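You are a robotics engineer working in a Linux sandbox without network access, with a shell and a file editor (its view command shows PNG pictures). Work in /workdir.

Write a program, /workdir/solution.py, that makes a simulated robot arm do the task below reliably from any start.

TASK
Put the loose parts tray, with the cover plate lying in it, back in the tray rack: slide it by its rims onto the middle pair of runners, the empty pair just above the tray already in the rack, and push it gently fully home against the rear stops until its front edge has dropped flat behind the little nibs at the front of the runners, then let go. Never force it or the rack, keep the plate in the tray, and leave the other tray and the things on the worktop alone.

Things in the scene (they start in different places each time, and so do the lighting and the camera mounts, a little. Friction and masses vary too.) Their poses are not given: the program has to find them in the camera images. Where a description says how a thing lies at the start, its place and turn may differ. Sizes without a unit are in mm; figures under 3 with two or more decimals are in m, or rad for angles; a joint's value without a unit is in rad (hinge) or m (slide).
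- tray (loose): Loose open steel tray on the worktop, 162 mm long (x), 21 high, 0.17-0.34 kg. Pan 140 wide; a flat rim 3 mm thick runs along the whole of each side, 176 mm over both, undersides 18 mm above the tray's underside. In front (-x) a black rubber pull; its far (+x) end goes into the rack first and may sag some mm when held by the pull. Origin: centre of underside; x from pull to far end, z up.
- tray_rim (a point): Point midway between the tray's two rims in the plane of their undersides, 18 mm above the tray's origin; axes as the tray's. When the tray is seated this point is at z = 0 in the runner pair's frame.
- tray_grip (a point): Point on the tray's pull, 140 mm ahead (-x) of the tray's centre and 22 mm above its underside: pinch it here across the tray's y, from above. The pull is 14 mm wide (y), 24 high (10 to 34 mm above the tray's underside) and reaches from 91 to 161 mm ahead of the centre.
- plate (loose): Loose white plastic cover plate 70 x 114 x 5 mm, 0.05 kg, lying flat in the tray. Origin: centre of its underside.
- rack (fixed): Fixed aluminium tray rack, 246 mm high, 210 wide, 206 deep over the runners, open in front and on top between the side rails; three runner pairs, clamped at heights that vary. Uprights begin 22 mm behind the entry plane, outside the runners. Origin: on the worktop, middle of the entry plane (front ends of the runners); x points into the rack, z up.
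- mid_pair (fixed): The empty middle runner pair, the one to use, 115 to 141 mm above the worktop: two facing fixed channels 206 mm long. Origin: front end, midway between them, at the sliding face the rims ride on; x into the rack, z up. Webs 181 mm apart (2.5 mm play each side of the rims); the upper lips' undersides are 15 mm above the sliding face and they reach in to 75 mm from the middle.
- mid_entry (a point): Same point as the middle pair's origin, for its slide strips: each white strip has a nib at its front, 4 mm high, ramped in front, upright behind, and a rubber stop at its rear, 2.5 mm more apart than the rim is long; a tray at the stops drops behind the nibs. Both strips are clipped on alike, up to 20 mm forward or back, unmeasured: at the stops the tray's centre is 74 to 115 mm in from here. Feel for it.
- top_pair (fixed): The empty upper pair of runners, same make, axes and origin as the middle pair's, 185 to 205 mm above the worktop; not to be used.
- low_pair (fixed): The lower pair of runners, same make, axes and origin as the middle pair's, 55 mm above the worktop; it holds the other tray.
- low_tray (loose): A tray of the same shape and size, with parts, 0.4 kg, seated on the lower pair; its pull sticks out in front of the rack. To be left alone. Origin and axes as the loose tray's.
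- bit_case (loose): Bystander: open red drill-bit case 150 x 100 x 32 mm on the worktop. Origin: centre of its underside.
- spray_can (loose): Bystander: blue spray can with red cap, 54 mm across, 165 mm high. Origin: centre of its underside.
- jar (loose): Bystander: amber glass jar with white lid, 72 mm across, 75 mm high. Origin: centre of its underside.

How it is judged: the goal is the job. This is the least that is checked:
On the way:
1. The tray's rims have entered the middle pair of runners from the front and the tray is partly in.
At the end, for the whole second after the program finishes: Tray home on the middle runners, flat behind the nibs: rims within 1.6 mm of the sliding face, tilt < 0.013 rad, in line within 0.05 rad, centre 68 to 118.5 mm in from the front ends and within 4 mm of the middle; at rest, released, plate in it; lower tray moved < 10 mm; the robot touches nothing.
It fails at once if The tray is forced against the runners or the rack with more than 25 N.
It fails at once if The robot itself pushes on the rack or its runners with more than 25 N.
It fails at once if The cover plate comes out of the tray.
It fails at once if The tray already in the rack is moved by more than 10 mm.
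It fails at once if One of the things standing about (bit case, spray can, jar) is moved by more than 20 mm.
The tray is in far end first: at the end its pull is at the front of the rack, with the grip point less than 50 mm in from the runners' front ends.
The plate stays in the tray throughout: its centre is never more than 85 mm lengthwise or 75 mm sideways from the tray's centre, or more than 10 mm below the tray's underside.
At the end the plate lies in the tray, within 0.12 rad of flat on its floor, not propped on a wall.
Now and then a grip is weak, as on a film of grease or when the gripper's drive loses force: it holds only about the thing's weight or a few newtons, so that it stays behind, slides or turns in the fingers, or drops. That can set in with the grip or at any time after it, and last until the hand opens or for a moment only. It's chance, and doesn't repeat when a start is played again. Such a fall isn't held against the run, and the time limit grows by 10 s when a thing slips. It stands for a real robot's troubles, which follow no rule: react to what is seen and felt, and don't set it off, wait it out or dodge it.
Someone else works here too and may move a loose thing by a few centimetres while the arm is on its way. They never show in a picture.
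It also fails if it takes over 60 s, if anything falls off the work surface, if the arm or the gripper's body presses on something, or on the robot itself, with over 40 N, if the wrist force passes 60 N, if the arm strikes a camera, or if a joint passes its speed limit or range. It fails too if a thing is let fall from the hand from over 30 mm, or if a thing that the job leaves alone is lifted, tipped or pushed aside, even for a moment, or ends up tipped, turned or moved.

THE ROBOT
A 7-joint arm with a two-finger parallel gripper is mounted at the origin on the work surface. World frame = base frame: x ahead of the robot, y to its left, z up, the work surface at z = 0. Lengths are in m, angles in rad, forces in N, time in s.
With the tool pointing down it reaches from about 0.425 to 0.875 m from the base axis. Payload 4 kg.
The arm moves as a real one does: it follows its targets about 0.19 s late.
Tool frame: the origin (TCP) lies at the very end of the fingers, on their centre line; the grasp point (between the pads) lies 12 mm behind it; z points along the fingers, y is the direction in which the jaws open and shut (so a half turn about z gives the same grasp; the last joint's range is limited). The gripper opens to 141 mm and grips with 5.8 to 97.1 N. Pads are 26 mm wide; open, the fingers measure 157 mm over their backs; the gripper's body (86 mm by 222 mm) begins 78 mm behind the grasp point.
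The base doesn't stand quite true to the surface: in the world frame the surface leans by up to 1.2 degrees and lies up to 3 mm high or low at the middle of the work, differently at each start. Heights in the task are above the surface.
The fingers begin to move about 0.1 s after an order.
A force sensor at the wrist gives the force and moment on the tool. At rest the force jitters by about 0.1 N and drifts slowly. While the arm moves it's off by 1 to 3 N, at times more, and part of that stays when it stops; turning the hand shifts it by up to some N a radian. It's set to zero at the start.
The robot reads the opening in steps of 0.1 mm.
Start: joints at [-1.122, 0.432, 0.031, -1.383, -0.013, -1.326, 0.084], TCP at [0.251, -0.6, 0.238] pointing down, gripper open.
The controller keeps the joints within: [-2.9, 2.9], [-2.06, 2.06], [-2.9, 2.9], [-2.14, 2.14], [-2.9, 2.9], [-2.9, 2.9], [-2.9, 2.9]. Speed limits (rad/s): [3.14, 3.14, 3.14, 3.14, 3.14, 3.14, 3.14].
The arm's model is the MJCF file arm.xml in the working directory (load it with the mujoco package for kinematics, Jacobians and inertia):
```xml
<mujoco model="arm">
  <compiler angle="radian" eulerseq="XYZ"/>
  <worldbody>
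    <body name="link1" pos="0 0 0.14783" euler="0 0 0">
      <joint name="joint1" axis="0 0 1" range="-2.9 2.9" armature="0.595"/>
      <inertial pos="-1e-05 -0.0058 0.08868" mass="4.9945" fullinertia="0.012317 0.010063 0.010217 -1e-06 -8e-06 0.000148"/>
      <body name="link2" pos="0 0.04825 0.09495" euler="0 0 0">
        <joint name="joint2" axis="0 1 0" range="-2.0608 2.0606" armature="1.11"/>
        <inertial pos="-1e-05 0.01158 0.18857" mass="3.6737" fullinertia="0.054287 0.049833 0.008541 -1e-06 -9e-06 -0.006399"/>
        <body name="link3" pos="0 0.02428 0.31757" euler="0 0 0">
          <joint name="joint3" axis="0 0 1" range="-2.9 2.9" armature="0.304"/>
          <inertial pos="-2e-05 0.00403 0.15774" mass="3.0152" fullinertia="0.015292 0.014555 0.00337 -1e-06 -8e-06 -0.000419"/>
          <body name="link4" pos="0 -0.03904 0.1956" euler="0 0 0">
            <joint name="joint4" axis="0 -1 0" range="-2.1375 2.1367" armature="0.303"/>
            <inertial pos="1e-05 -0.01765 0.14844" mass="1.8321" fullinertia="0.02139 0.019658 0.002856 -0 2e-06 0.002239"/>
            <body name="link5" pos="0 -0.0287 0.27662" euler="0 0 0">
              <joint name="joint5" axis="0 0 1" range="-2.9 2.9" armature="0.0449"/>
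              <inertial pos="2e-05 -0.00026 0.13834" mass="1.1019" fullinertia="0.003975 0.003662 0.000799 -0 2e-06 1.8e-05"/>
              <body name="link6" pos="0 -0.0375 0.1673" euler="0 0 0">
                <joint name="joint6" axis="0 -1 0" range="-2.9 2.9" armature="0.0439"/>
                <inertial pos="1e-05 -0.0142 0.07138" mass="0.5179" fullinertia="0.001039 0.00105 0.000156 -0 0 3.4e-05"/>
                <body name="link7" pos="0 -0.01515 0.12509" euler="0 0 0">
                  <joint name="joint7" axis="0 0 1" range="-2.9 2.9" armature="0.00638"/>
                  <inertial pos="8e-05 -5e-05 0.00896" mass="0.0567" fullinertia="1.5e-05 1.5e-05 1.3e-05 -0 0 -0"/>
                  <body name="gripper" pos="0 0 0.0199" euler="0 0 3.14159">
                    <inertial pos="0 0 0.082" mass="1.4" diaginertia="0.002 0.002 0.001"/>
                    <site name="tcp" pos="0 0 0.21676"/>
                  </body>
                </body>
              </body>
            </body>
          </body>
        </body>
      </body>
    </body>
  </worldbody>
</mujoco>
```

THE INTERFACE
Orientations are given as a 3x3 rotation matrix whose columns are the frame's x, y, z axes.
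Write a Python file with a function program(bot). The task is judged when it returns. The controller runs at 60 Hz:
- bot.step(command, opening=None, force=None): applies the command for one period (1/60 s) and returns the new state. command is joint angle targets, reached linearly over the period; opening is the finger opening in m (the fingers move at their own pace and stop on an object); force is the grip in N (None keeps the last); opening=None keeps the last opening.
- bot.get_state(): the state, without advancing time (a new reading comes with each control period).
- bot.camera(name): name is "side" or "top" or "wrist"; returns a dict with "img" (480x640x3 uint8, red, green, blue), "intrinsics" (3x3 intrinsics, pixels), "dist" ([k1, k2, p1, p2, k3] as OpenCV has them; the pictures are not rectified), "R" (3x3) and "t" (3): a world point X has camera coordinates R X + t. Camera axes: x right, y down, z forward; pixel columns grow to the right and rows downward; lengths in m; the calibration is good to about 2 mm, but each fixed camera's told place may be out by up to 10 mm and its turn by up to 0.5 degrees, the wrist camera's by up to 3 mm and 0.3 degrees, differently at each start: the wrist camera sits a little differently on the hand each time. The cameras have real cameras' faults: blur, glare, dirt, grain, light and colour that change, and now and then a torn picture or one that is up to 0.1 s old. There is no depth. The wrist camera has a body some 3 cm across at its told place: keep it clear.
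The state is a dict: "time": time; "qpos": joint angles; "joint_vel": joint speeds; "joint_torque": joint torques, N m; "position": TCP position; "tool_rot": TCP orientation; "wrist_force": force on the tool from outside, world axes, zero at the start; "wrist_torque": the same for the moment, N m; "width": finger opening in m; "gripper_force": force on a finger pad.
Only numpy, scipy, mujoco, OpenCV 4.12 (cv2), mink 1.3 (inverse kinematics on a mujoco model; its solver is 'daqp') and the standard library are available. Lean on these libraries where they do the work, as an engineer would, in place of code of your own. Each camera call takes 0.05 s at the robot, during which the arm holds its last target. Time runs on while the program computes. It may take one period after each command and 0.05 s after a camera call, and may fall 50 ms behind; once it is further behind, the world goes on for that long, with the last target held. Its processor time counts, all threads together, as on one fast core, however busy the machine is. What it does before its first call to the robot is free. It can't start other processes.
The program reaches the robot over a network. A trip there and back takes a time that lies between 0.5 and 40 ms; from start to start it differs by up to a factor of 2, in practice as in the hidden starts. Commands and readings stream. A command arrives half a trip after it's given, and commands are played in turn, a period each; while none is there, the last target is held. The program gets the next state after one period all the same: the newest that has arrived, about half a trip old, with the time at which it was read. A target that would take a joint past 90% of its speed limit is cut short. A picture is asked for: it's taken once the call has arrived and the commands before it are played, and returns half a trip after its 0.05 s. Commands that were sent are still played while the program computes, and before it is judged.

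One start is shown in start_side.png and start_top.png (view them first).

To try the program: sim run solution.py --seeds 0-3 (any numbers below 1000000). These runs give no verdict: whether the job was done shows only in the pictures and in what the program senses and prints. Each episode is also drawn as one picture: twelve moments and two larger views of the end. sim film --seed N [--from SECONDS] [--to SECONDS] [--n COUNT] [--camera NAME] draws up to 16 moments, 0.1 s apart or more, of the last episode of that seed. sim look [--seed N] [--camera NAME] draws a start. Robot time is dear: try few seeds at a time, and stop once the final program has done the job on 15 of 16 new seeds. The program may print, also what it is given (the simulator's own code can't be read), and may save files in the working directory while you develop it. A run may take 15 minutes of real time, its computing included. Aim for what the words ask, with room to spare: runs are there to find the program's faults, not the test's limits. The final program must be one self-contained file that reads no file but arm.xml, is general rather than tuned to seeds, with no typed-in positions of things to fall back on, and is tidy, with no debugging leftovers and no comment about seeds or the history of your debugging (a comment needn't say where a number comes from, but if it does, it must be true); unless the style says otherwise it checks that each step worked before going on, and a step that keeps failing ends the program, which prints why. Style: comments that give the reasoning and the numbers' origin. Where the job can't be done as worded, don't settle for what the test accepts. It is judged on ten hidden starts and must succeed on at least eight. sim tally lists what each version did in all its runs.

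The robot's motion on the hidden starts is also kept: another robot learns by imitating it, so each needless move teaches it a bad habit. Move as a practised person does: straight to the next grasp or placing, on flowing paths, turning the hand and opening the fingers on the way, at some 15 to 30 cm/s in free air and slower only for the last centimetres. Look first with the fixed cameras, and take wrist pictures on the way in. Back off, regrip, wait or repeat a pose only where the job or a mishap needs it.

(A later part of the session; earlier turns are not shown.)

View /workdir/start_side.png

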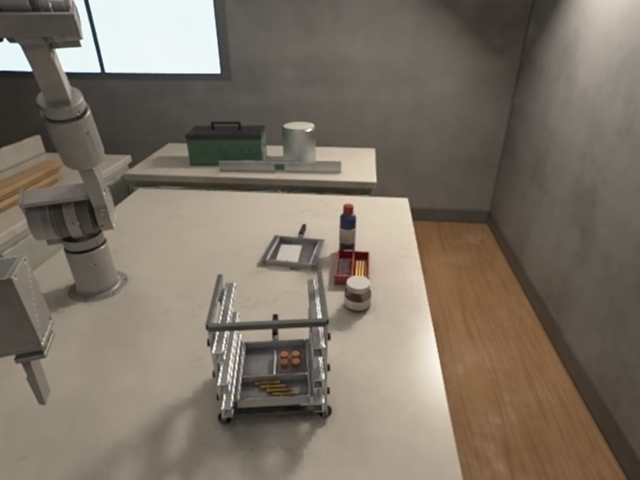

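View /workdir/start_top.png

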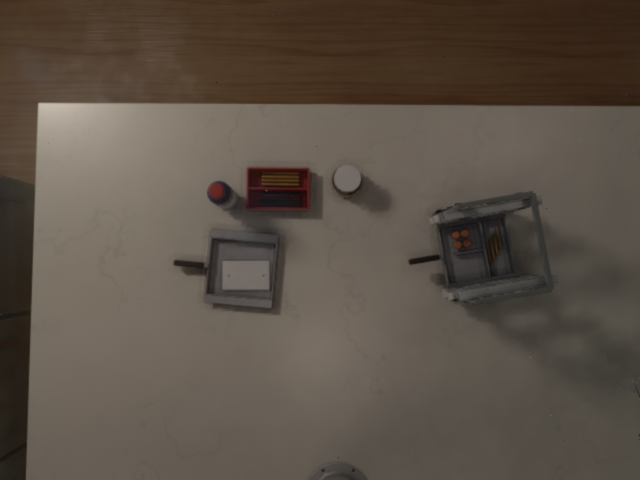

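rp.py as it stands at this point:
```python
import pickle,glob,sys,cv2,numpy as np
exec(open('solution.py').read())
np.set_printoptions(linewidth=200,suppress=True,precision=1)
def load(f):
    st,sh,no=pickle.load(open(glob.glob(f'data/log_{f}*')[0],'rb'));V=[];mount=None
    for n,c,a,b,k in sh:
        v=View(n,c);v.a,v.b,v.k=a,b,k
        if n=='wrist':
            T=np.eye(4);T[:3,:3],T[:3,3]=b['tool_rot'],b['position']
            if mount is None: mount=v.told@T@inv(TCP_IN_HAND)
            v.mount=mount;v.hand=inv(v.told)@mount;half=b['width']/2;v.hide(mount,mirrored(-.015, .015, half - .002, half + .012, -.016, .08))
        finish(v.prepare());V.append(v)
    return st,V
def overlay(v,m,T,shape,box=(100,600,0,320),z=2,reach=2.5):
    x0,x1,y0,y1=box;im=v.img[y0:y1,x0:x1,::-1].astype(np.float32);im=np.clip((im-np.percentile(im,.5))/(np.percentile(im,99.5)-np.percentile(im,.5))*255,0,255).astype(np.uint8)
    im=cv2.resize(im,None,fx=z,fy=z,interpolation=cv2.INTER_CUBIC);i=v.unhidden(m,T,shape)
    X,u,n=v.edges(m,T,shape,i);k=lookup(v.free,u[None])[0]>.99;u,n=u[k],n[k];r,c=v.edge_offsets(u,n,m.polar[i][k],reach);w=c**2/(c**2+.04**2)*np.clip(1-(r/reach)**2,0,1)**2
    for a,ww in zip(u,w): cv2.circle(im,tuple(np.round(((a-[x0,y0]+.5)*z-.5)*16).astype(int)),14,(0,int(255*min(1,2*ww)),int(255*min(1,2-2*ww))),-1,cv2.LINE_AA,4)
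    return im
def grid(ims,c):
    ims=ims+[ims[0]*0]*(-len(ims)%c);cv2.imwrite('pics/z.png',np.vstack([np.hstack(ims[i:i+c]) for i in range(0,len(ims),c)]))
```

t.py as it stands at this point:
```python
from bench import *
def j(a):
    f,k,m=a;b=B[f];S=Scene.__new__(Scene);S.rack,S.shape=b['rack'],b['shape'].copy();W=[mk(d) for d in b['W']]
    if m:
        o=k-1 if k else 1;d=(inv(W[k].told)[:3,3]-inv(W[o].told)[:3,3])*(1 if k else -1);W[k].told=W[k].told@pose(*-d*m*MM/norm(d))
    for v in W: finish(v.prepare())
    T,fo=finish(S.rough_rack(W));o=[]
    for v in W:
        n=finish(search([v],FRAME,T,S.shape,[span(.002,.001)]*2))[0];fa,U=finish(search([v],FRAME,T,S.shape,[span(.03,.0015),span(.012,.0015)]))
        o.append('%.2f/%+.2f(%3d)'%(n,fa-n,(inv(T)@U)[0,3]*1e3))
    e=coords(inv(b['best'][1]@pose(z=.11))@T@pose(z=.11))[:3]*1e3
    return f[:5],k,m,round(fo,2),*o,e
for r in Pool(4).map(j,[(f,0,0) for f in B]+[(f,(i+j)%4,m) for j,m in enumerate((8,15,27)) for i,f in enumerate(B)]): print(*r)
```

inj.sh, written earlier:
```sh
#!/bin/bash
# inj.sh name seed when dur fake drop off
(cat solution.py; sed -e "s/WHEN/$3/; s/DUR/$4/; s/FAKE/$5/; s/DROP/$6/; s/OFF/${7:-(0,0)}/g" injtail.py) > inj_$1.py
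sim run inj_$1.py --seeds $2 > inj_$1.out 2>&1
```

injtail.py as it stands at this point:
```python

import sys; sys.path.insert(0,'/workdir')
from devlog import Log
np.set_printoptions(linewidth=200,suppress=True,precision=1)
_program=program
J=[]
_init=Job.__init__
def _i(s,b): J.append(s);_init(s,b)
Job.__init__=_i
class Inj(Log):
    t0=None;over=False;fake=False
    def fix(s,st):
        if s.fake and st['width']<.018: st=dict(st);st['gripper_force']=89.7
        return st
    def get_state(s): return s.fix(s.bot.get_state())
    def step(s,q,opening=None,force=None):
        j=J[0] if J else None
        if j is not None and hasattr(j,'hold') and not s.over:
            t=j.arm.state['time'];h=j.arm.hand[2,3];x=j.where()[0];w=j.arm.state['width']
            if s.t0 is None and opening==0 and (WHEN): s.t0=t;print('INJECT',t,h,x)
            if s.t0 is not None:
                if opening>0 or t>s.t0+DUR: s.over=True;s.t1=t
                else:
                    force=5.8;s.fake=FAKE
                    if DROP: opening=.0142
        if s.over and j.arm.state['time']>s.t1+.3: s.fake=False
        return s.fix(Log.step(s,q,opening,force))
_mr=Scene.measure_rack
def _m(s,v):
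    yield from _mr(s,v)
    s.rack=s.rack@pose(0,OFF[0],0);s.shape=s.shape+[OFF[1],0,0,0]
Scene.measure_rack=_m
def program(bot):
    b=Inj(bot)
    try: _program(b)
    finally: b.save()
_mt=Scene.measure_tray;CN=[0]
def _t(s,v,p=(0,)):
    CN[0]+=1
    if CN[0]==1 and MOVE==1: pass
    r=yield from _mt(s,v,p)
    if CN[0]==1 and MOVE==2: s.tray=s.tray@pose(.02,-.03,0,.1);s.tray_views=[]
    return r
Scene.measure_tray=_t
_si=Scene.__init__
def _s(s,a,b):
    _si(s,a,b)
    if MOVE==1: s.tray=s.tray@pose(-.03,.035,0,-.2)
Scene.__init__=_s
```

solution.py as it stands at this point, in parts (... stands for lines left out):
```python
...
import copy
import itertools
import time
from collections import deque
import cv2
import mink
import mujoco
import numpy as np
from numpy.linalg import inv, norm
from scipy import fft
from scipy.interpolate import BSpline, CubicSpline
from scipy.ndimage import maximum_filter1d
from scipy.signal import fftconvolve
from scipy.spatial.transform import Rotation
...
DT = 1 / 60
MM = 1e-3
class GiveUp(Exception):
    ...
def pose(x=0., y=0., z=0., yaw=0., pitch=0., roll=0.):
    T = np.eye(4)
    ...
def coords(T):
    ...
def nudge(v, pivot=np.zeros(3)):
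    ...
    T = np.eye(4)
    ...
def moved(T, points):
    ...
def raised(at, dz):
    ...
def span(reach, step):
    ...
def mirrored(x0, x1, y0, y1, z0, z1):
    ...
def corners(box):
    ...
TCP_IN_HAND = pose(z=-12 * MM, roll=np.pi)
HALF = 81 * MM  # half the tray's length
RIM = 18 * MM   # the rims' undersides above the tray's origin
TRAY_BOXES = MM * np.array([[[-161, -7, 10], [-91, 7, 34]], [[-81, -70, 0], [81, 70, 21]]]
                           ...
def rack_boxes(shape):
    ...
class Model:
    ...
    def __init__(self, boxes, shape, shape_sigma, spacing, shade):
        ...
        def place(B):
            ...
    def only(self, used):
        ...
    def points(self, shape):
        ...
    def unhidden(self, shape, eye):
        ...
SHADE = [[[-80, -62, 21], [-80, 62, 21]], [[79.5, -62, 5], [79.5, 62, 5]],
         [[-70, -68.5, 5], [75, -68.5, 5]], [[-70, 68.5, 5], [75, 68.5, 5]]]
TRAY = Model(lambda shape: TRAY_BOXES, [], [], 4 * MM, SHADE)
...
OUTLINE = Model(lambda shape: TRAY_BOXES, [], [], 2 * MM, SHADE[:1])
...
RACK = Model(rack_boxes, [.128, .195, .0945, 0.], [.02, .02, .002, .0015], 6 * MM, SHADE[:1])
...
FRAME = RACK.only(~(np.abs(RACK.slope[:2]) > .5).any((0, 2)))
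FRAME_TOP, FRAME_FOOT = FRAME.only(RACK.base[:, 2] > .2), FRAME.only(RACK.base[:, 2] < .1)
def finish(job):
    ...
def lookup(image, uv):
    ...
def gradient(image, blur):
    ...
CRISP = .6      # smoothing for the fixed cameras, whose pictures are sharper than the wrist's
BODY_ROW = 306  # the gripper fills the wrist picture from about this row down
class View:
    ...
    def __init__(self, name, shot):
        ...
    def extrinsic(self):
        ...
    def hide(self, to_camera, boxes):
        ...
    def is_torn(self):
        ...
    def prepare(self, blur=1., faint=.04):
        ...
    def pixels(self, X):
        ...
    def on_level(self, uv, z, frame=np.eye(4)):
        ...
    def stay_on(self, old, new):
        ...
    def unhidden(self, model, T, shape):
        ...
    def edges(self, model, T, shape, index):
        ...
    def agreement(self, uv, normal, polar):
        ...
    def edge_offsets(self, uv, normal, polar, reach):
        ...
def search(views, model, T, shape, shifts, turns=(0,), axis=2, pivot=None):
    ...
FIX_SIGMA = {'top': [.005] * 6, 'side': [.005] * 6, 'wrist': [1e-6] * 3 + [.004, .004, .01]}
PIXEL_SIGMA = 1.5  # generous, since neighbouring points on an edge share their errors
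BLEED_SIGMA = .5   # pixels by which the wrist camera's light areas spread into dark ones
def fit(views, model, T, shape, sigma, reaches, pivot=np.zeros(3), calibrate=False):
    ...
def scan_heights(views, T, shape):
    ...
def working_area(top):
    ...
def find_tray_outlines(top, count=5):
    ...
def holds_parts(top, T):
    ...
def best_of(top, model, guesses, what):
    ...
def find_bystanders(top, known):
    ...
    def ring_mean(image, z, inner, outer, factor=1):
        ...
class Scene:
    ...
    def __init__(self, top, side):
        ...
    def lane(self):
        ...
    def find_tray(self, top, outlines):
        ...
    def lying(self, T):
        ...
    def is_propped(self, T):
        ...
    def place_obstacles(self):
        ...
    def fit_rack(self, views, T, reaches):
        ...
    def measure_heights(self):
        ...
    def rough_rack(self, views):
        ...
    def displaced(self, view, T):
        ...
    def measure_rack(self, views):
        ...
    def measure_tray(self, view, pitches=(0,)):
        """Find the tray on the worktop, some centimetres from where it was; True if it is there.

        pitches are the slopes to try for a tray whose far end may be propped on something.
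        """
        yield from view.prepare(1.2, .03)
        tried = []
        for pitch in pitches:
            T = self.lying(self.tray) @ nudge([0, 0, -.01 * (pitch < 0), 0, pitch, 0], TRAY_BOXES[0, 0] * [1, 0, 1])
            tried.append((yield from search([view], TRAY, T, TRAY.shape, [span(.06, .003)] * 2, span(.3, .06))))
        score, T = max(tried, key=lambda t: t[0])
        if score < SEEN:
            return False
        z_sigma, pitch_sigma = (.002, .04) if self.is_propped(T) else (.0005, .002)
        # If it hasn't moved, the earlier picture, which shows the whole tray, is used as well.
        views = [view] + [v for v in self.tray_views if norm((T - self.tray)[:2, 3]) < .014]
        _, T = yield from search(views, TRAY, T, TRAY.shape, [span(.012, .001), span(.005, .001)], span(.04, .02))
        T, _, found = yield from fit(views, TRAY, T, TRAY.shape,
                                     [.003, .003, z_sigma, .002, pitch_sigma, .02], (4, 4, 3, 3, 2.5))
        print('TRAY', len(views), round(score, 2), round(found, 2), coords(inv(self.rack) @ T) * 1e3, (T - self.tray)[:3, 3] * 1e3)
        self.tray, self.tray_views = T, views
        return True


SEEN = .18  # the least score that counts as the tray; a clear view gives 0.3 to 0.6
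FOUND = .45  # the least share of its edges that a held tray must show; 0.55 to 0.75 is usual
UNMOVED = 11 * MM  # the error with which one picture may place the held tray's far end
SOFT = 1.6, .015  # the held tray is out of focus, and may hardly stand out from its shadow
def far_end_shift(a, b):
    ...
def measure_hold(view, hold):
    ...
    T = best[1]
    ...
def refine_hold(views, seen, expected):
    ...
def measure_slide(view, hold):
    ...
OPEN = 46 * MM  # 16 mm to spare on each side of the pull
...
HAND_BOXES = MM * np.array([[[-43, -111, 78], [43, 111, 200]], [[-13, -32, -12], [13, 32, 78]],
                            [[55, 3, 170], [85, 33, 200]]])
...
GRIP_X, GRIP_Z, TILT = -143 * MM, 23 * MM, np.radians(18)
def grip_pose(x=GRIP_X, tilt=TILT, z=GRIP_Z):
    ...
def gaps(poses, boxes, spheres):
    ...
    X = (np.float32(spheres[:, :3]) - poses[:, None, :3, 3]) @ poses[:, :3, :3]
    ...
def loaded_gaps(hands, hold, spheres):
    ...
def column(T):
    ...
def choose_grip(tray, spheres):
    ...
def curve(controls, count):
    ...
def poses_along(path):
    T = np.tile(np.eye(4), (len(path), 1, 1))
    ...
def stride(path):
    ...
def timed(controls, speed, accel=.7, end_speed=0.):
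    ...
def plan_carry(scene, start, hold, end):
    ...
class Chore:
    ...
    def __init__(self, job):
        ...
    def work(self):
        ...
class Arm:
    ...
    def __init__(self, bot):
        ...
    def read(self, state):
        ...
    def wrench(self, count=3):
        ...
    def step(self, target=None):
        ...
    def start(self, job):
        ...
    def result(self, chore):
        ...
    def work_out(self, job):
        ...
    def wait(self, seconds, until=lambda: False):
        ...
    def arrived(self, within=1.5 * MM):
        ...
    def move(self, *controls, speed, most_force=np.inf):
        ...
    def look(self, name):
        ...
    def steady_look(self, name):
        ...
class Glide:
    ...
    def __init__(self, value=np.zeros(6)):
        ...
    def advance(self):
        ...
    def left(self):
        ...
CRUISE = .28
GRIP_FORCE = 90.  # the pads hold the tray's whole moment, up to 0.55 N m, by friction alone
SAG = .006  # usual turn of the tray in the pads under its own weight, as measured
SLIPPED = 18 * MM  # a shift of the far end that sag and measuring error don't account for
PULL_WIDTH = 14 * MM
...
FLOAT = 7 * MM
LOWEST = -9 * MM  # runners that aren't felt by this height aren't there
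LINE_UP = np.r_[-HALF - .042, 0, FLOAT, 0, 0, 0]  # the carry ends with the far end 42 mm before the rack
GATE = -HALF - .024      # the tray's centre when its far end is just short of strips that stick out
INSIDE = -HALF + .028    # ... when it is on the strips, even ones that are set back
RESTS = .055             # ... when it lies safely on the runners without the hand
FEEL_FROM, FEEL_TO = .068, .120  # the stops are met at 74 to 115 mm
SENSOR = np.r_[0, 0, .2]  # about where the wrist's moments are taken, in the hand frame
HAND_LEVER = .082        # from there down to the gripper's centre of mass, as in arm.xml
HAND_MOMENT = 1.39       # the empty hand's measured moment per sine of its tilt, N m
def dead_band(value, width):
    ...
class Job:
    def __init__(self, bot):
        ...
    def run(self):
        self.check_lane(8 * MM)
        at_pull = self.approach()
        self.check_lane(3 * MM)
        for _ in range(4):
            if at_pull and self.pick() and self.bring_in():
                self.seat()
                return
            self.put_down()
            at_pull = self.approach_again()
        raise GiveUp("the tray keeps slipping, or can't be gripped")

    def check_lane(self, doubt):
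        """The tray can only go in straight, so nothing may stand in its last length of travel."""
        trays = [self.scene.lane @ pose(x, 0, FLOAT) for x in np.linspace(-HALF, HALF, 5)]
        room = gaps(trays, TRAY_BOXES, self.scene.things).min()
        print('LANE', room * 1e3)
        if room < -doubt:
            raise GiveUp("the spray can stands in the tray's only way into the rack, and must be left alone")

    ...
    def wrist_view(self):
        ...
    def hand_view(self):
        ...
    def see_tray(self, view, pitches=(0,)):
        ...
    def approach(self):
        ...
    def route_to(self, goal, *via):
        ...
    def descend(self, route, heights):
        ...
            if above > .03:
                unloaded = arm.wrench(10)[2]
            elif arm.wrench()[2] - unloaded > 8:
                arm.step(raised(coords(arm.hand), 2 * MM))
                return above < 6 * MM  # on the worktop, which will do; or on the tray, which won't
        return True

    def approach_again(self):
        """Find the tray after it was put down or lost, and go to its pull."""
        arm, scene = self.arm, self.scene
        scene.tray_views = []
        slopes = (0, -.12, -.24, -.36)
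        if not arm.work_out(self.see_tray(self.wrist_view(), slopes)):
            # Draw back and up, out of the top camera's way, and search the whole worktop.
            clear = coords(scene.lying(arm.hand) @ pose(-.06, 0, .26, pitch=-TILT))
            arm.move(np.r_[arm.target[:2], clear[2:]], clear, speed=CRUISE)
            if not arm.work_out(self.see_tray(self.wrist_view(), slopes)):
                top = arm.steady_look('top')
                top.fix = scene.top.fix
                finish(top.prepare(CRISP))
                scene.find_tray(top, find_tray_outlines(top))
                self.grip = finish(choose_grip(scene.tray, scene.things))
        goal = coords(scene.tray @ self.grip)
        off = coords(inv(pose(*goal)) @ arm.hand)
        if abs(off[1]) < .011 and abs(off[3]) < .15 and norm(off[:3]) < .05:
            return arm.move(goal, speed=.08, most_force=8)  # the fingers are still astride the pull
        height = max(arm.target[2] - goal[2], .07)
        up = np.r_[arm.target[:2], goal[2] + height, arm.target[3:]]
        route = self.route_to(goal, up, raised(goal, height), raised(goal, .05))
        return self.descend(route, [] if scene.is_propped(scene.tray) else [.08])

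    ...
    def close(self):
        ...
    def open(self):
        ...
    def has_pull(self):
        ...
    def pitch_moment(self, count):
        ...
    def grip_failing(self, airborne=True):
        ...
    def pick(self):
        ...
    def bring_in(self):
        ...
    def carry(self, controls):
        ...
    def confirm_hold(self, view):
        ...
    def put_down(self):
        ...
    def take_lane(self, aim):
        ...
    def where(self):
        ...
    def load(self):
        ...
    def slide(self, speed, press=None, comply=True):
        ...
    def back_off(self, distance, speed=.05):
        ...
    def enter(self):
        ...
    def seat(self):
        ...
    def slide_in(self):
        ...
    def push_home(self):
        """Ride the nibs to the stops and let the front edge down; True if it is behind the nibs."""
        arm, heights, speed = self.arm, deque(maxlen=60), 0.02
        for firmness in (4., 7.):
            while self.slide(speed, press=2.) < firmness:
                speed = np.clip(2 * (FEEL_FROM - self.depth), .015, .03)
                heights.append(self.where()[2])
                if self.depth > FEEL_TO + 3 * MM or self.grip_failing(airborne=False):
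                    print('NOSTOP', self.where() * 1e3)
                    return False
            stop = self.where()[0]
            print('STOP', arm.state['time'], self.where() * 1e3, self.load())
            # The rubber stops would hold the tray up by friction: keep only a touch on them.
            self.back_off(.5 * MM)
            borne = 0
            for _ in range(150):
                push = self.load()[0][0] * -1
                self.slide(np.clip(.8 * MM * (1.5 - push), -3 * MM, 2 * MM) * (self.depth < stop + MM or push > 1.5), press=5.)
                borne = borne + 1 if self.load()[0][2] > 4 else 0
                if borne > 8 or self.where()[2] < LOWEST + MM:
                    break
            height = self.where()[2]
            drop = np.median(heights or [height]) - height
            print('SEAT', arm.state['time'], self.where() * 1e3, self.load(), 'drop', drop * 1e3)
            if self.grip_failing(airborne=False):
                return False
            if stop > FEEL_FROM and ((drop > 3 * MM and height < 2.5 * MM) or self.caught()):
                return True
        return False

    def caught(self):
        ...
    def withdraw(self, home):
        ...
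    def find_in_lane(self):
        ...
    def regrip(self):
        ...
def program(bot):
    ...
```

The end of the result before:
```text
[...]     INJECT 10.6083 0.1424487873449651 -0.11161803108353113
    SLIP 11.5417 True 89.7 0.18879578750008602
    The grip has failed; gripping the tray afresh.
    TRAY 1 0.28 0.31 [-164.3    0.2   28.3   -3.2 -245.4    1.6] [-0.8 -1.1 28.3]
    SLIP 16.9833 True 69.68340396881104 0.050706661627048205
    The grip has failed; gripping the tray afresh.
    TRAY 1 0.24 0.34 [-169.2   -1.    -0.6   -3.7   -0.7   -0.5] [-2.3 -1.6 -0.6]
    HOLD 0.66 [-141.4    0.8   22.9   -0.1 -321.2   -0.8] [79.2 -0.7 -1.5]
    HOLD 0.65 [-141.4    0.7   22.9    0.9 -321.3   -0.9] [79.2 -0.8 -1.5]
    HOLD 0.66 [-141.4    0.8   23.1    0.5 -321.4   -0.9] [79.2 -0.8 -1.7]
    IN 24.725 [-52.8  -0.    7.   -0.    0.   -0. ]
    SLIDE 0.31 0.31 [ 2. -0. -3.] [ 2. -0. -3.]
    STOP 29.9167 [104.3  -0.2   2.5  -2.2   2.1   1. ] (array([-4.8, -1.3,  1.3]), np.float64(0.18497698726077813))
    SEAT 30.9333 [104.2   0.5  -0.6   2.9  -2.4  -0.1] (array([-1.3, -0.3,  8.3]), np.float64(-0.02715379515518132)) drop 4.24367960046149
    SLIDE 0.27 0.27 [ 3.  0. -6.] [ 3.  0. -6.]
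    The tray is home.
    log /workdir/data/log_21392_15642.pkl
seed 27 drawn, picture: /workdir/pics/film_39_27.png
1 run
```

```bash
cd /workdir && sim film --seed 27 --from 10.4 --to 19 --n 16 --camera side; sim tally | tail -22
```

```text
picture: /workdir/pics/part_1_27.png
versions 1-7: 23 runs
version 8, inj_A.py: 1 runs, on seeds 9; peak wrist force 7 N, highest fall 0 mm, largest shift of a thing to be left alone 0 mm
version 9, inj_C.py: 1 runs, on seeds 15; peak wrist force 8 N, highest fall 31 mm, largest shift of a thing to be left alone 0 mm
version 10, inj_B.py: 1 runs, on seeds 12; peak wrist force 7 N, highest fall 50 mm, largest shift of a thing to be left alone 0 mm
version 11, dev.py: 8 runs, on seeds 1,11,15-16,19,21-23; peak wrist force 8 N, highest fall 6 mm, largest shift of a thing to be left alone 0 mm
version 12, inj_D.py: 1 runs, on seeds 21; peak wrist force 6 N, highest fall 0 mm, largest shift of a thing to be left alone 0 mm
version 13, inj_F.py: 1 runs, on seeds 15; peak wrist force 6 N, highest fall 0 mm, largest shift of a thing to be left alone 0 mm
version 14, inj_G.py: 1 runs, on seeds 22; peak wrist force 7 N, highest fall 0 mm, largest shift of a thing to be left alone 0 mm
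version 15, inj_H.py: 1 runs, on seeds 20; peak wrist force 8 N, highest fall 26 mm, largest shift of a thing to be left alone 0 mm
version 16, inj_I.py: 1 runs, on seeds 24; peak wrist force 7 N, highest fall 0 mm, largest shift of a thing to be left alone 0 mm
version 17, inj_J.py: 1 runs, on seeds 25; peak wrist force 8 N, highest fall 0 mm, largest shift of a thing to be left alone 0 mm
version 18, inj_K.py: 1 runs, on seeds 26; peak wrist force 9 N, highest fall 0 mm, largest shift of a thing to be left alone 0 mm
version 19, inj_L.py: 1 runs, on seeds 27; peak wrist force 7 N, highest fall 27 mm, largest shift of a thing to be left alone 0 mm
The program as it stands hasn't run.
```

View /workdir/pics/part_1_27.png

```bash
cd /workdir && cat > t.py <<'EOF'
from rp import *
np.set_printoptions(precision=1)
st,V=load('21392');L=pose(*np.array([610.,-163.1,107.5,-1638.7,13.4,11.])*MM)@pose(z=-.1071)
for q,o,f,s in st[::6]:
    if 10.5<s['time']<19.5:
        T=np.eye(4);T[:3,:3],T[:3,3]=s['tool_rot'],s['position'];h=T@inv(TCP_IN_HAND)
        print(round(s['time'],2),o,f,round(s['width']*1e3,1),round(s['gripper_force'],1),s['wrist_force'],round(s['wrist_torque']@h[:3,1]-1.39*h[2,0],2),coords(inv(L)@h)[[0,1,2,4]]*1e3)
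grid([v.img[:360,:,::-1] for v in V if v.name=='wrist' and 11<v.b['time']<20],3)
EOF
OPENBLAS_NUM_THREADS=1 python t.py
```

View /workdir/pics/z.png

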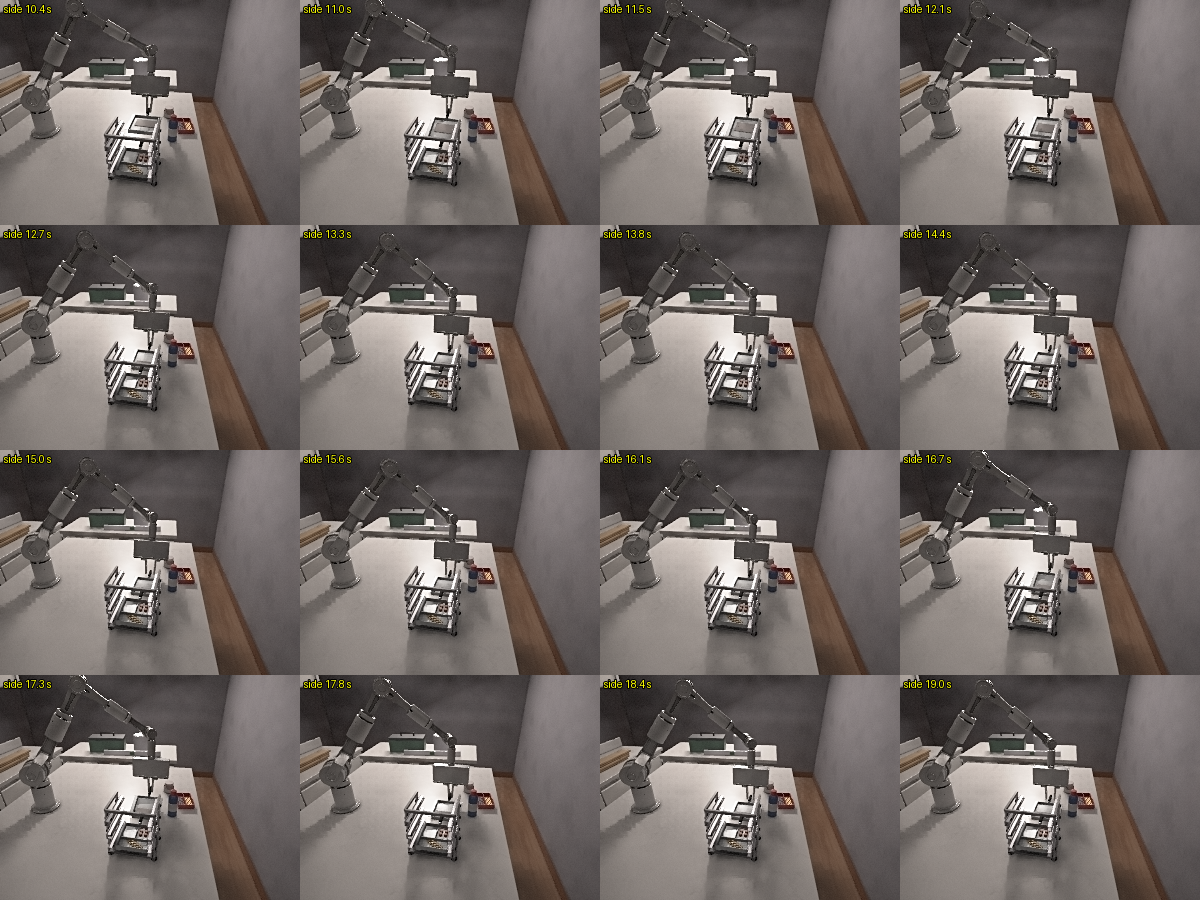

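```text
10.56 0.0 90.0 13.6 89.8 [-0.5  0.1 -3.6] 0.77 [-254.2    0.   138.6 -319.2]
10.66 0.0 5.8 13.9 5.8 [-1.3 -1.  -1. ] 0.03 [-249.9    0.7  139.3 -321.7]
10.76 0.0 5.8 13.9 5.8 [-1.5  0.2 -1.6] 0.27 [-246.6    0.8  139.1 -321. ]
10.86 0.0 5.8 13.9 5.8 [-0.8 -0.4 -0.9] 0.01 [-245.8    1.5  138.9 -320.5]
10.96 0.0 5.8 13.9 5.8 [-1.4 -0.9 -1.2] -0.05 [-246.5    0.8  138.8 -321.3]
11.06 0.0 5.8 13.9 5.8 [-0.8 -1.1 -1.5] 0.02 [-249.2    0.3  139.  -320.9]
11.16 0.0 5.8 13.9 5.8 [-1.4 -0.6 -1.7] 0.15 [-251.7    0.4  139.4 -320.1]
11.31 0.0 5.8 13.9 5.8 [-1.  -1.2 -2. ] 0.15 [-254.9    0.3  139.9 -319.7]
11.41 0.0 5.8 13.9 5.8 [-1.   0.9 -1.9] 0.31 [-256.8    0.1  140.  -319.2]
11.51 0.0 5.8 13.9 5.8 [-1.  -0.6 -1.4] 0.14 [-256.5    0.4  139.8 -319.4]
11.61 0.0 5.8 13.9 5.8 [-1.1 -0.1 -0.7] 0.1 [-256.2    0.4  139.5 -319.8]
11.71 0.0 5.8 13.9 5.8 [-1.1 -0.6 -0.7] -0.06 [-255.6    0.6  139.3 -320.3]
11.81 0.0 5.8 13.9 5.8 [-0.9 -0.9 -0.4] -0.15 [-256.6    1.1  138.5 -320.2]
11.91 0.0 5.8 13.9 5.8 [-1.4 -3.7  0.4] -0.49 [-260.4    2.5  135.8 -321.7]
12.01 0.0 5.8 13.9 5.8 [-0.5  0.4 -1.2] -0.1 [-275.1    1.4  128.1 -319.3]
12.11 0.0 5.8 13.9 5.8 [-1.1 -1.1 -0.7] 0.03 [-290.3    0.3  116.8 -316.4]
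12.21 0.0 5.8 14.1 5.8 [-0.3  2.2 -1.1] 0.28 [-299.8    1.7  104.6 -311.6]
12.31 0.0 5.8 13.9 5.8 [-0.3 -0.  -0.2] 0.06 [-303.3    1.9   92.4 -312.4]
12.41 0.0 5.8 13.9 5.8 [-0.4 -0.  -1.1] 0.02 [-305.2    1.3   80.2 -312.8]
12.51 0.0 5.8 13.9 5.8 [-0.5 -0.1 -0.3] 0.04 [-306.4    1.    69.4 -312.9]
12.61 0.0 5.8 13.9 5.8 [-0.6 -0.1 -0.8] 0.07 [-307.1    0.7   60.  -312.8]
12.71 0.0 5.8 13.9 5.8 [-0.8  0.1 -0.8] 0.05 [-306.7    0.7   51.9 -313.5]
12.81 0.0 5.8 13.9 5.8 [-1.2 -0.1 -0.4] 0.05 [-306.6    0.6   44.9 -313.8]
12.91 0.0 5.8 13.9 5.8 [-0.8 -0.2 -0.4] 0.06 [-306.5    0.6   38.7 -314. ]
13.01 0.0 5.8 13.9 5.8 [-1.5 -0.6 -0.8] 0.05 [-306.5    0.5   33.3 -314. ]
13.11 0.0 5.8 13.9 5.8 [-0.4 -0.2 -1.3] 0.06 [-306.5    0.3   29.2 -314.2]
13.21 0.0 5.8 14.1 5.8 [-1.4 -0.3  6. ] -0.31 [-306.3    1.    28.5 -315. ]
13.31 0.0 5.8 14.1 5.8 [-1.8  0.2  6. ] -0.3 [-306.4    1.3   28.  -314.7]
13.41 0.0 5.8 14.1 5.8 [-1.7  0.4  6.1] -0.29 [-306.5    1.3   27.7 -314.5]
13.51 0.0 5.8 14.1 5.8 [-2.   0.2  6.6] -0.32 [-306.5    1.3   27.7 -314.5]
13.61 0.046 90.0 13.6 90.0 [-1.6  0.1  6.8] -0.39 [-306.4    1.3   27.7 -314.7]
13.71 0.046 90.0 22.3 0.0 [-1.6 -0.7  0.3] -0.06 [-306.2    0.8   26.5 -314.7]
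13.86 0.046 90.0 42.0 0.0 [-0.8 -0.7  0.4] -0.03 [-306.1    0.6   26.1 -315.1]
13.96 0.046 90.0 45.6 0.0 [-1.  -0.5  0.3] -0.03 [-306.1    0.6   26.1 -315.2]
14.06 0.046 90.0 45.9 0.0 [-0.8 -0.5  0.3] -0.04 [-306.1    0.6   26.  -315.1]
14.16 0.046 90.0 46.0 0.0 [-0.8 -0.5  0.6] -0.03 [-306.1    0.6   26.  -315.1]
14.26 0.046 90.0 46.0 0.0 [-0.8 -0.8  0.4] -0.05 [-306.1    0.6   26.  -315.1]
14.36 0.046 90.0 46.0 0.0 [-0.6 -0.7  0.7] -0.03 [-306.2    0.5   26.  -314.8]
14.46 0.046 90.0 46.0 0.0 [-0.5 -0.6  0.4] -0.04 [-306.2    0.4   26.  -314.7]
14.56 0.046 90.0 46.0 0.0 [-0.4 -0.7 -0. ] -0.04 [-306.3    0.4   25.9 -314.6]
14.66 0.046 90.0 46.0 0.0 [-0.5 -0.2  0.3] -0.03 [-306.3    0.4   25.9 -314.5]
14.76 0.046 90.0 46.0 0.0 [-0.8 -0.3  0.3] -0.03 [-306.3    0.4   25.9 -314.5]
14.86 0.046 90.0 46.0 0.0 [-0.6 -0.5  0.3] -0.03 [-306.3    0.4   25.9 -314.5]
14.96 0.046 90.0 46.0 0.0 [-0.8 -0.6  0.1] -0.03 [-306.3    0.4   25.9 -314.4]
15.06 0.046 90.0 46.0 0.0 [-0.5 -0.2  0.7] -0.03 [-306.3    0.4   25.7 -314.6]
15.16 0.046 90.0 46.0 0.0 [-1.4 -0.8  0.8] -0.04 [-306.5   -0.3   22.5 -316.4]
15.26 0.046 90.0 46.0 0.0 [-0.9 -0.8  0.2] -0.03 [-306.8   -1.    18.  -321.9]
15.36 0.046 90.0 46.0 0.0 [-0.9 -0.8  0.3] -0.05 [-307.8   -1.5   15.7 -325.8]
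15.46 0.046 90.0 46.0 0.0 [-1.2  0.4  0.3] 0.06 [-309.5   -1.5   15.1 -326.8]
15.56 0.046 90.0 46.0 0.0 [-0.9 -0.7  0. ] -0.05 [-309.3   -0.6   15.4 -327.5]
15.66 0.0 90.0 46.0 0.0 [-1.3 -0.8  0.3] -0.05 [-309.2   -0.1   15.6 -327.7]
15.76 0.0 90.0 37.3 0.0 [-1.  -0.7  0.5] -0.04 [-309.2    0.2   15.7 -327.6]
15.86 0.0 90.0 23.7 0.0 [-1.  -0.5  0.7] -0.04 [-309.2    0.3   15.8 -327.6]
15.96 0.0 90.0 13.6 90.0 [-1.2 -0.9  0.4] -0.05 [-309.2    0.4   15.8 -327.6]
16.06 0.0 90.0 13.6 90.0 [-1.8 -0.3  1.2] 0.0 [-309.2    0.4   15.8 -327.5]
16.16 0.0 90.0 13.6 76.1 [-0.8 -0.4  0.2] 0.01 [-308.1    1.2   15.8 -324.6]
16.26 0.0 90.0 13.6 69.8 [-1.2 -1.3 -2. ] -0.03 [-307.8    1.6   18.9 -306.3]
16.36 0.0 90.0 13.6 69.7 [-1.1 -0.5 -2.2] 0.12 [-308.2    1.4   27.1 -272.5]
16.46 0.0 90.0 13.6 69.7 [-1.  -0.1 -2.9] 0.08 [-308.2    1.5   39.8 -227.6]
16.56 0.0 90.0 13.6 69.7 [-1.3 -0.8 -1.4] 0.12 [-307.7    2.8   57.  -176.8]
16.72 0.0 90.0 13.6 69.7 [-1.1 -2.4 -0.4] -0.2 [-300.8    4.7   76.  -135.1]
16.82 0.0 90.0 13.6 69.7 [-1.4 -0.1 -1.3] 0.04 [-304.5    2.9   79.2 -124. ]
16.92 0.0 90.0 13.6 69.7 [-1.4 -1.2 -1.6] -0.05 [-310.4    1.6   80.3 -118.1]
17.02 0.0 90.0 13.6 69.7 [-0.8  0.2 -1.6] 0.18 [-313.     0.9   80.9 -115.4]
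17.12 0.0 90.0 13.6 69.7 [-0.4 -1.1 -0.8] -0.07 [-312.2    0.9   81.2 -114.5]
17.22 0.0 90.0 13.6 69.7 [-0.9 -0.8 -0.6] -0.12 [-313.2    0.2   79.9 -107.9]
17.32 0.0 90.0 13.6 69.7 [-0.7  0.2  0.5] 0.04 [-314.4    1.3   76.3  -96.8]
17.42 0.0 90.0 13.8 69.7 [-0.7 -0.2 -0.5] 0.06 [-314.3    1.4   67.6  -90.2]
17.52 0.0 90.0 13.8 69.7 [-0.5 -0.1 -1.3] -0.0 [-313.2    1.5   57.9  -86.8]
17.62 0.0 90.0 13.8 69.7 [-0.5 -0.5 -1. ] -0.0 [-312.4    1.5   48.9  -84.9]
17.72 0.0 90.0 13.8 69.7 [-1.1  0.3 -1.4] 0.03 [-312.7    1.3   41.2  -83.5]
17.82 0.0 90.0 13.8 69.7 [-1.2  0.  -1.1] 0.04 [-312.9    1.1   34.6  -82.8]
17.92 0.0 90.0 13.8 69.7 [-1.1  0.5 -0.8] 0.03 [-313.2    1.    28.9  -82.4]
18.02 0.0 90.0 13.8 69.7 [-0.7 -0.5 -1.6] 0.02 [-313.3    0.8   24.2  -82.3]
18.12 0.0 90.0 13.8 69.7 [-0.7 -0.4 -1.1] 0.04 [-313.3    0.7   21.6  -82.3]
18.22 0.046 90.0 13.8 69.7 [-1.  -0.2 -1.1] 0.01 [-313.3    0.8   20.6  -82.2]
18.32 0.046 90.0 20.4 0.0 [-0.5 -0.8  0.4] -0.04 [-313.2    1.1   20.5  -82.3]
18.42 0.046 90.0 33.7 0.0 [-0.7 -0.7  0.4] -0.03 [-313.1    1.2   20.5  -82.3]
18.57 0.046 90.0 45.3 0.0 [-0.7 -0.5  0. ] -0.03 [-313.1    1.1   20.2  -82.4]
18.67 0.046 90.0 45.9 0.0 [-0.8 -1.   0.5] -0.03 [-313.2    1.    20.1  -82.3]
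18.77 0.046 90.0 46.0 0.0 [-1.1 -0.5  0.2] -0.03 [-313.1    0.8   19.9  -82.4]
18.87 0.046 90.0 46.0 0.0 [-0.8 -0.2  0.3] -0.02 [-313.1    0.8   19.9  -82.4]
18.97 0.046 90.0 46.0 0.0 [-1.1 -0.4  0.3] -0.02 [-313.1    0.8   19.9  -82.4]
19.07 0.046 90.0 46.0 0.0 [-0.7 -0.3  0.4] -0.03 [-313.1    0.8   19.9  -82.4]
19.17 0.046 90.0 46.0 0.0 [-0.9 -0.8  0.3] -0.03 [-313.1    0.8   19.9  -82.4]
19.27 0.046 90.0 46.0 0.0 [-0.9 -0.4 -0.1] -0.03 [-313.1    0.8   19.9  -82.4]
19.37 0.046 90.0 46.0 0.0 [-1.  -0.1  0.5] -0.0 [-313.2    0.8   19.9  -82.6]
19.47 0.046 90.0 46.0 0.0 [-1.9  0.2  0. ] -0.0 [-311.1   -0.1   18.8  -93.2]
```

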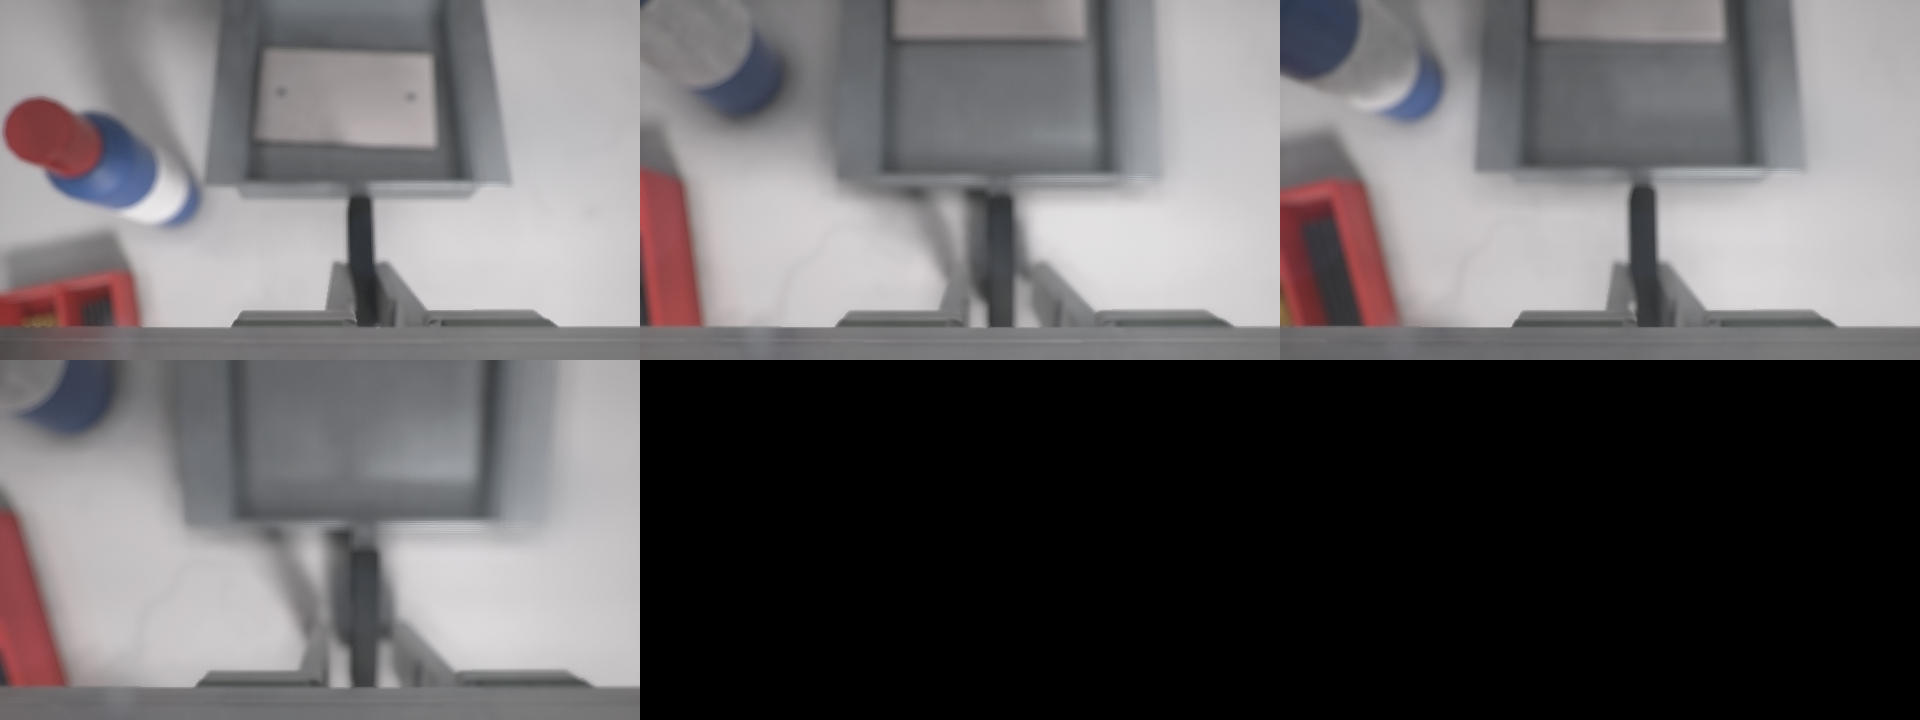

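```bash
cd /workdir && cat > e13.py <<'EOF'
exec(open('ed.py').read())
rep('''            tried.append((yield from search([view], TRAY, T, TRAY.shape, [span(.06, .003)] * 2, span(.3, .06))))
''','''            score, T = yield from search([view], TRAY, T, TRAY.shape, [span(.06, .003)] * 2, span(.3, .06))
            tried.append((score - .06 * (pitch < 0), T))  # a slope is hard to see, so it has to show clearly
''')
rep('''            self.put_down()
            at_pull = self.approach_again()
''','''            dropped = at_pull and not self.has_pull()
            self.put_down()
            at_pull = self.approach_again(dropped)
''')
rep('''        self.check_lane(8 * MM)
        at_pull = self.approach()
        self.check_lane(3 * MM)
''','''        at_pull = self.approach()
        self.check_lane()
''')
rep("def check_lane(self, doubt):","def check_lane(self):")
rep("if room < -doubt:","if room < -5 * MM:  # more than the error in the can's place")
rep("def approach_again(self):","def approach_again(self, dropped):")
rep('''        slopes = (0, -.12, -.24, -.36)
''','''        # A dropped tray may have its far end on the case, the jar or the lower tray's pull.
        over_something = gaps(column(scene.lying(scene.tray)), TRAY_BOXES, scene.obstacles).min() < 0
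        slopes = (0, -.12, -.24, -.36) if dropped and over_something else (0,)
''')
rep('''                heights.append(self.where()[2])
''','''                if self.load()[0][2] > 0:  # riding on the nibs, and not still on the way down to them
                    heights.append(self.where()[2])
''')
rep("height < 2.5 * MM) or self.caught()):\n","height < 4 * MM) or self.caught()):\n                print(f\"The tray met the stops {stop / MM:.0f} mm in and went down {drop / MM:.1f} mm behind the nibs.\")\n")
save()
EOF
python e13.py
sed -i 's/if DROP: opening=.0142/if DROP: opening=.018/; s/if opening>0 or t>/if opening>0 or t>/' injtail.py
./inj.sh M 28 "h>.07" .5 True True &
./inj.sh N 29 "h>.1 and x>-.118" 99 False False &
./inj.sh O 30 "h>.1 and x>.0" .6 True True &
./inj.sh P 7 "False" 0 False False &
wait; tail -n 60 inj_[MNOP].out | grep -v '  try\|FREE'
```

```text
==> inj_M.out <==
seed 28: ran (26.95 s, 0.13 s of it while the program computed)
  peaks (forces smoothed over 0.04 s; joint_speed as a share of its limit): {'wrist_N': 6.35, 'joint_speed': 0.32}
  printed:
    ROUGH 0.51 False
    RACK 0.5 4 [  673.1    -3.8   111.2 -1781.4     2.9    12.8] [124.3 204.   96.    0.1] [ 4.3  1.3 -4.7]
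    TRAY 1 0.44 0.39 [-265.2 -150.2   -0.5  401.9    1.9   -0. ] [ 1.2 -0.2 -0.5]
    TRAY 2 0.31 0.34 [-265.5 -151.    -0.   404.9    1.1   -1.4] [-0.8  0.4  0.5]
    TRAY 3 0.29 0.33 [-265.9 -151.     0.2  406.1    0.7   -2. ] [0.1 0.4 0.3]
    LANE 52.49490922689438
    INJECT 9.9833 0.07135057708904557 -0.2652435442519016
    SLIP 11.1083 False 0.0 0.006869476593464818
    The grip has failed; gripping the tray afresh.
    TRAY 1 0.4 0.38 [-274.8 -151.6    0.5  419.9   -0.6   -0.1] [ -2.   10.8 -59.3]
    TRAY 2 0.37 0.36 [-275.1 -151.3    0.6  418.3   -0.7   -0.5] [0.3 0.2 0.2]
    HOLD 0.71 [-139.    -1.4   23.9    3.  -320.5   -0.4] [76.8  0.8 -2.3]
    HOLD 0.54 [-139.6   -1.7   23.7    3.4 -321.3   -0.5] [77.4  1.  -2.2]
    HOLD 0.61 [-139.3   -1.6   24.1    4.3 -320.7   -0.3] [77.1  0.7 -2.5]
    IN 19.5333 [-52.8  -0.1   6.9   0.3   0.3  -0.2]
    SLIDE 0.2 0.2 [ 2. -0. -3.] [ 2. -0. -3.]
    STOP 23.2667 [81.7 -0.1  1.2  0.2  3.4  1.2] (array([-4.6, -0.3,  1.8]), np.float64(0.013888636886654003))
    SEAT 24.25 [81.7 -0.4 -2.1 -0.1 -2.8 -1.2] (array([-0.8, -2.2,  7.3]), np.float64(0.28532867513915816)) drop 3.9930973321834884
    The tray met the stops 82 mm in and went down 4.0 mm behind the nibs.
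    SLIDE 0.2 0.2 [ 4.  0. -6.] [ 4.  0. -6.]
    The tray is home.
    log /workdir/data/log_21578_22618.pkl
seed 28 drawn, picture: /workdir/pics/film_43_28.png
1 run

==> inj_N.out <==
seed 29: ran (28.17 s, 0.12 s of it while the program computed)
  peaks (forces smoothed over 0.04 s; joint_speed as a share of its limit): {'wrist_N': 8.61, 'joint_speed': 0.33}
  printed:
    ROUGH 0.58 False
    RACK 0.54 4 [  570.   -172.    109.9 -1482.2   -16.3    -5.4] [120.1 202.3  96.2   0.1] [  4.9  -3.  -15.2]
    TRAY 1 0.41 0.57 [-531.   -81.2   -0.2 -281.8    0.    -0.5] [ 4.9 10.2 -0.3]
    TRAY 2 0.53 0.46 [-529.5  -82.1   -0.5 -278.3    1.5   -1.6] [-0.8 -1.5 -0.3]
    LANE 98.66781121492386
    HOLD 0.66 [-140.8    0.2   23.5    6.9 -318.5   -2.7] [78.7 -1.5 -1.5]
    INJECT 10.5917 0.13671329704206137 -0.1179159785910826
    HOLD 0.63 [-140.9    0.2   23.7   10.  -319.1   -2.5] [78.8 -2.2 -1.8]
    HOLD 0.68 [-141.     0.2   24.1    9.4 -319.    -3. ] [78.8 -2.1 -2.2]
    SLIP 11.8167 False 5.803199931979179 0.021846318493880634
    The grip has failed; gripping the tray afresh.
    TRAY 1 0.29 0.44 [-171.2   -1.6   -0.1  -12.4   -0.5   -1.1] [-2.7  0.  -0.1]
    HOLD 0.71 [-142.2    0.4   23.2    6.3 -320.9   -1.5] [80.  -1.7 -1.7]
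    HOLD 0.68 [-142.2    0.4   23.2    5.9 -321.    -1.5] [80.  -1.6 -1.7]
    IN 20.2417 [-52.9  -0.    7.   -0.   -0.   -0. ]
    SLIDE 0.32 0.32 [ 2.  0. -3.] [ 2.  0. -3.]
    STOP 24.4417 [87.3  1.5  7.3  1.9  2.1  3.5] (array([-5.9, -1.4,  0.9]), np.float64(0.06188482076192271))
    SEAT 25.5917 [87.2 -0.2  0.4  0.4 -2.  -0.5] (array([-1.5, -1.2,  6.6]), np.float64(0.1600560942703936)) drop 3.669848714870052
    The tray met the stops 87 mm in and went down 3.7 mm behind the nibs.
    SLIDE 0.28 0.28 [ 3.  0. -3.] [ 3.  0. -3.]
    The tray is home.
    log /workdir/data/log_21588_22627.pkl
seed 29 drawn, picture: /workdir/pics/film_46_29.png
1 run

==> inj_O.out <==
seed 30: ran (26.99 s, 0.16 s of it while the program computed)
  peaks (forces smoothed over 0.04 s; joint_speed as a share of its limit): {'wrist_N': 7.45, 'joint_speed': 0.3}
  printed:
    ROUGH 0.57 True
    RACK 0.55 3 [  585.6   -33.5   103.2 -1508.1    -9.4     5.1] [121.9 194.   95.6   1.5] [  4.6 -10.8 -13.7]
    TRAY 1 0.44 0.49 [-213.5   12.3   -0.6 -390.6   -0.1    0.3] [-1.4  6.8 -0.7]
    TRAY 2 0.49 0.43 [-213.7   11.8    0.2 -392.9   -1.5    0.6] [-0.5  0.2  0.8]
    TRAY 3 0.36 0.44 [-214.    12.3   -0.4 -391.7   -0.8   -0.5] [ 0.4  0.3 -0.6]
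    LANE 87.34436589479446
    HOLD 0.66 [-140.1    1.8   22.9    5.5 -321.1   -0.7] [77.9 -2.9 -1.5]
    HOLD 0.66 [-140.     1.8   22.8    6.4 -320.9   -0.5] [77.8 -3.1 -1.3]
    HOLD 0.67 [-140.     1.8   23.1    5.7 -321.1   -0.8] [77.8 -3.  -1.6]
    IN 15.8 [-52.7   0.    7.   -0.    0.    0. ]
    INJECT 16.7 0.1319894499622168 0.001279449556254253
    SLIDE 0.32 0.32 [ 1.   0.  -4.5] [ 1.   0.  -4.5]
    Gripping the tray afresh in the rack.
    STOP 23.45 [100.5   1.4   1.6   1.2   1.8   0.7] (array([-5.2, -1.2,  1.7]), np.float64(0.15435426424342746))
    SEAT 24.4 [100.3   1.6  -1.2   0.1  -2.1   0.6] (array([-2.5, -1.5, 10.2]), np.float64(0.2761012072073402)) drop 4.2303810060407185
    The tray met the stops 100 mm in and went down 4.2 mm behind the nibs.
    SLIDE 0.28 0.28 [ 1.  0. -6.] [ 1.  0. -6.]
    The tray is home.
    log /workdir/data/log_21581_22621.pkl
seed 30 drawn, picture: /workdir/pics/film_45_30.png
1 run

==> inj_P.out <==
seed 7: ran (9.15 s, 0.11 s of it while the program computed)
  peaks (forces smoothed over 0.04 s; joint_speed as a share of its limit): {'wrist_N': 2.22, 'joint_speed': 0.32}
  printed:
    ROUGH 0.63 False
    RACK 0.56 4 [  640.3  -123.1   105.1 -1686.     17.5     9.8] [122.1 194.6  95.4   0.6] [-0.6  4.1 -9.8]
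    TRAY 1 0.51 0.52 [-257.5 -236.5    0.4  119.5   -0.8   -0.9] [-0.6 -0.4  0.4]
    TRAY 2 0.49 0.45 [-257.9 -236.8    0.   119.8   -1.4   -1.2] [-0.2  0.5 -0.4]
    LANE -21.589149951934814
    Giving up: the spray can stands in the tray's only way into the rack, and must be left alone.
    log /workdir/data/log_21512_22623.pkl
seed 7 drawn, picture: /workdir/pics/film_44_7.png
1 run
```

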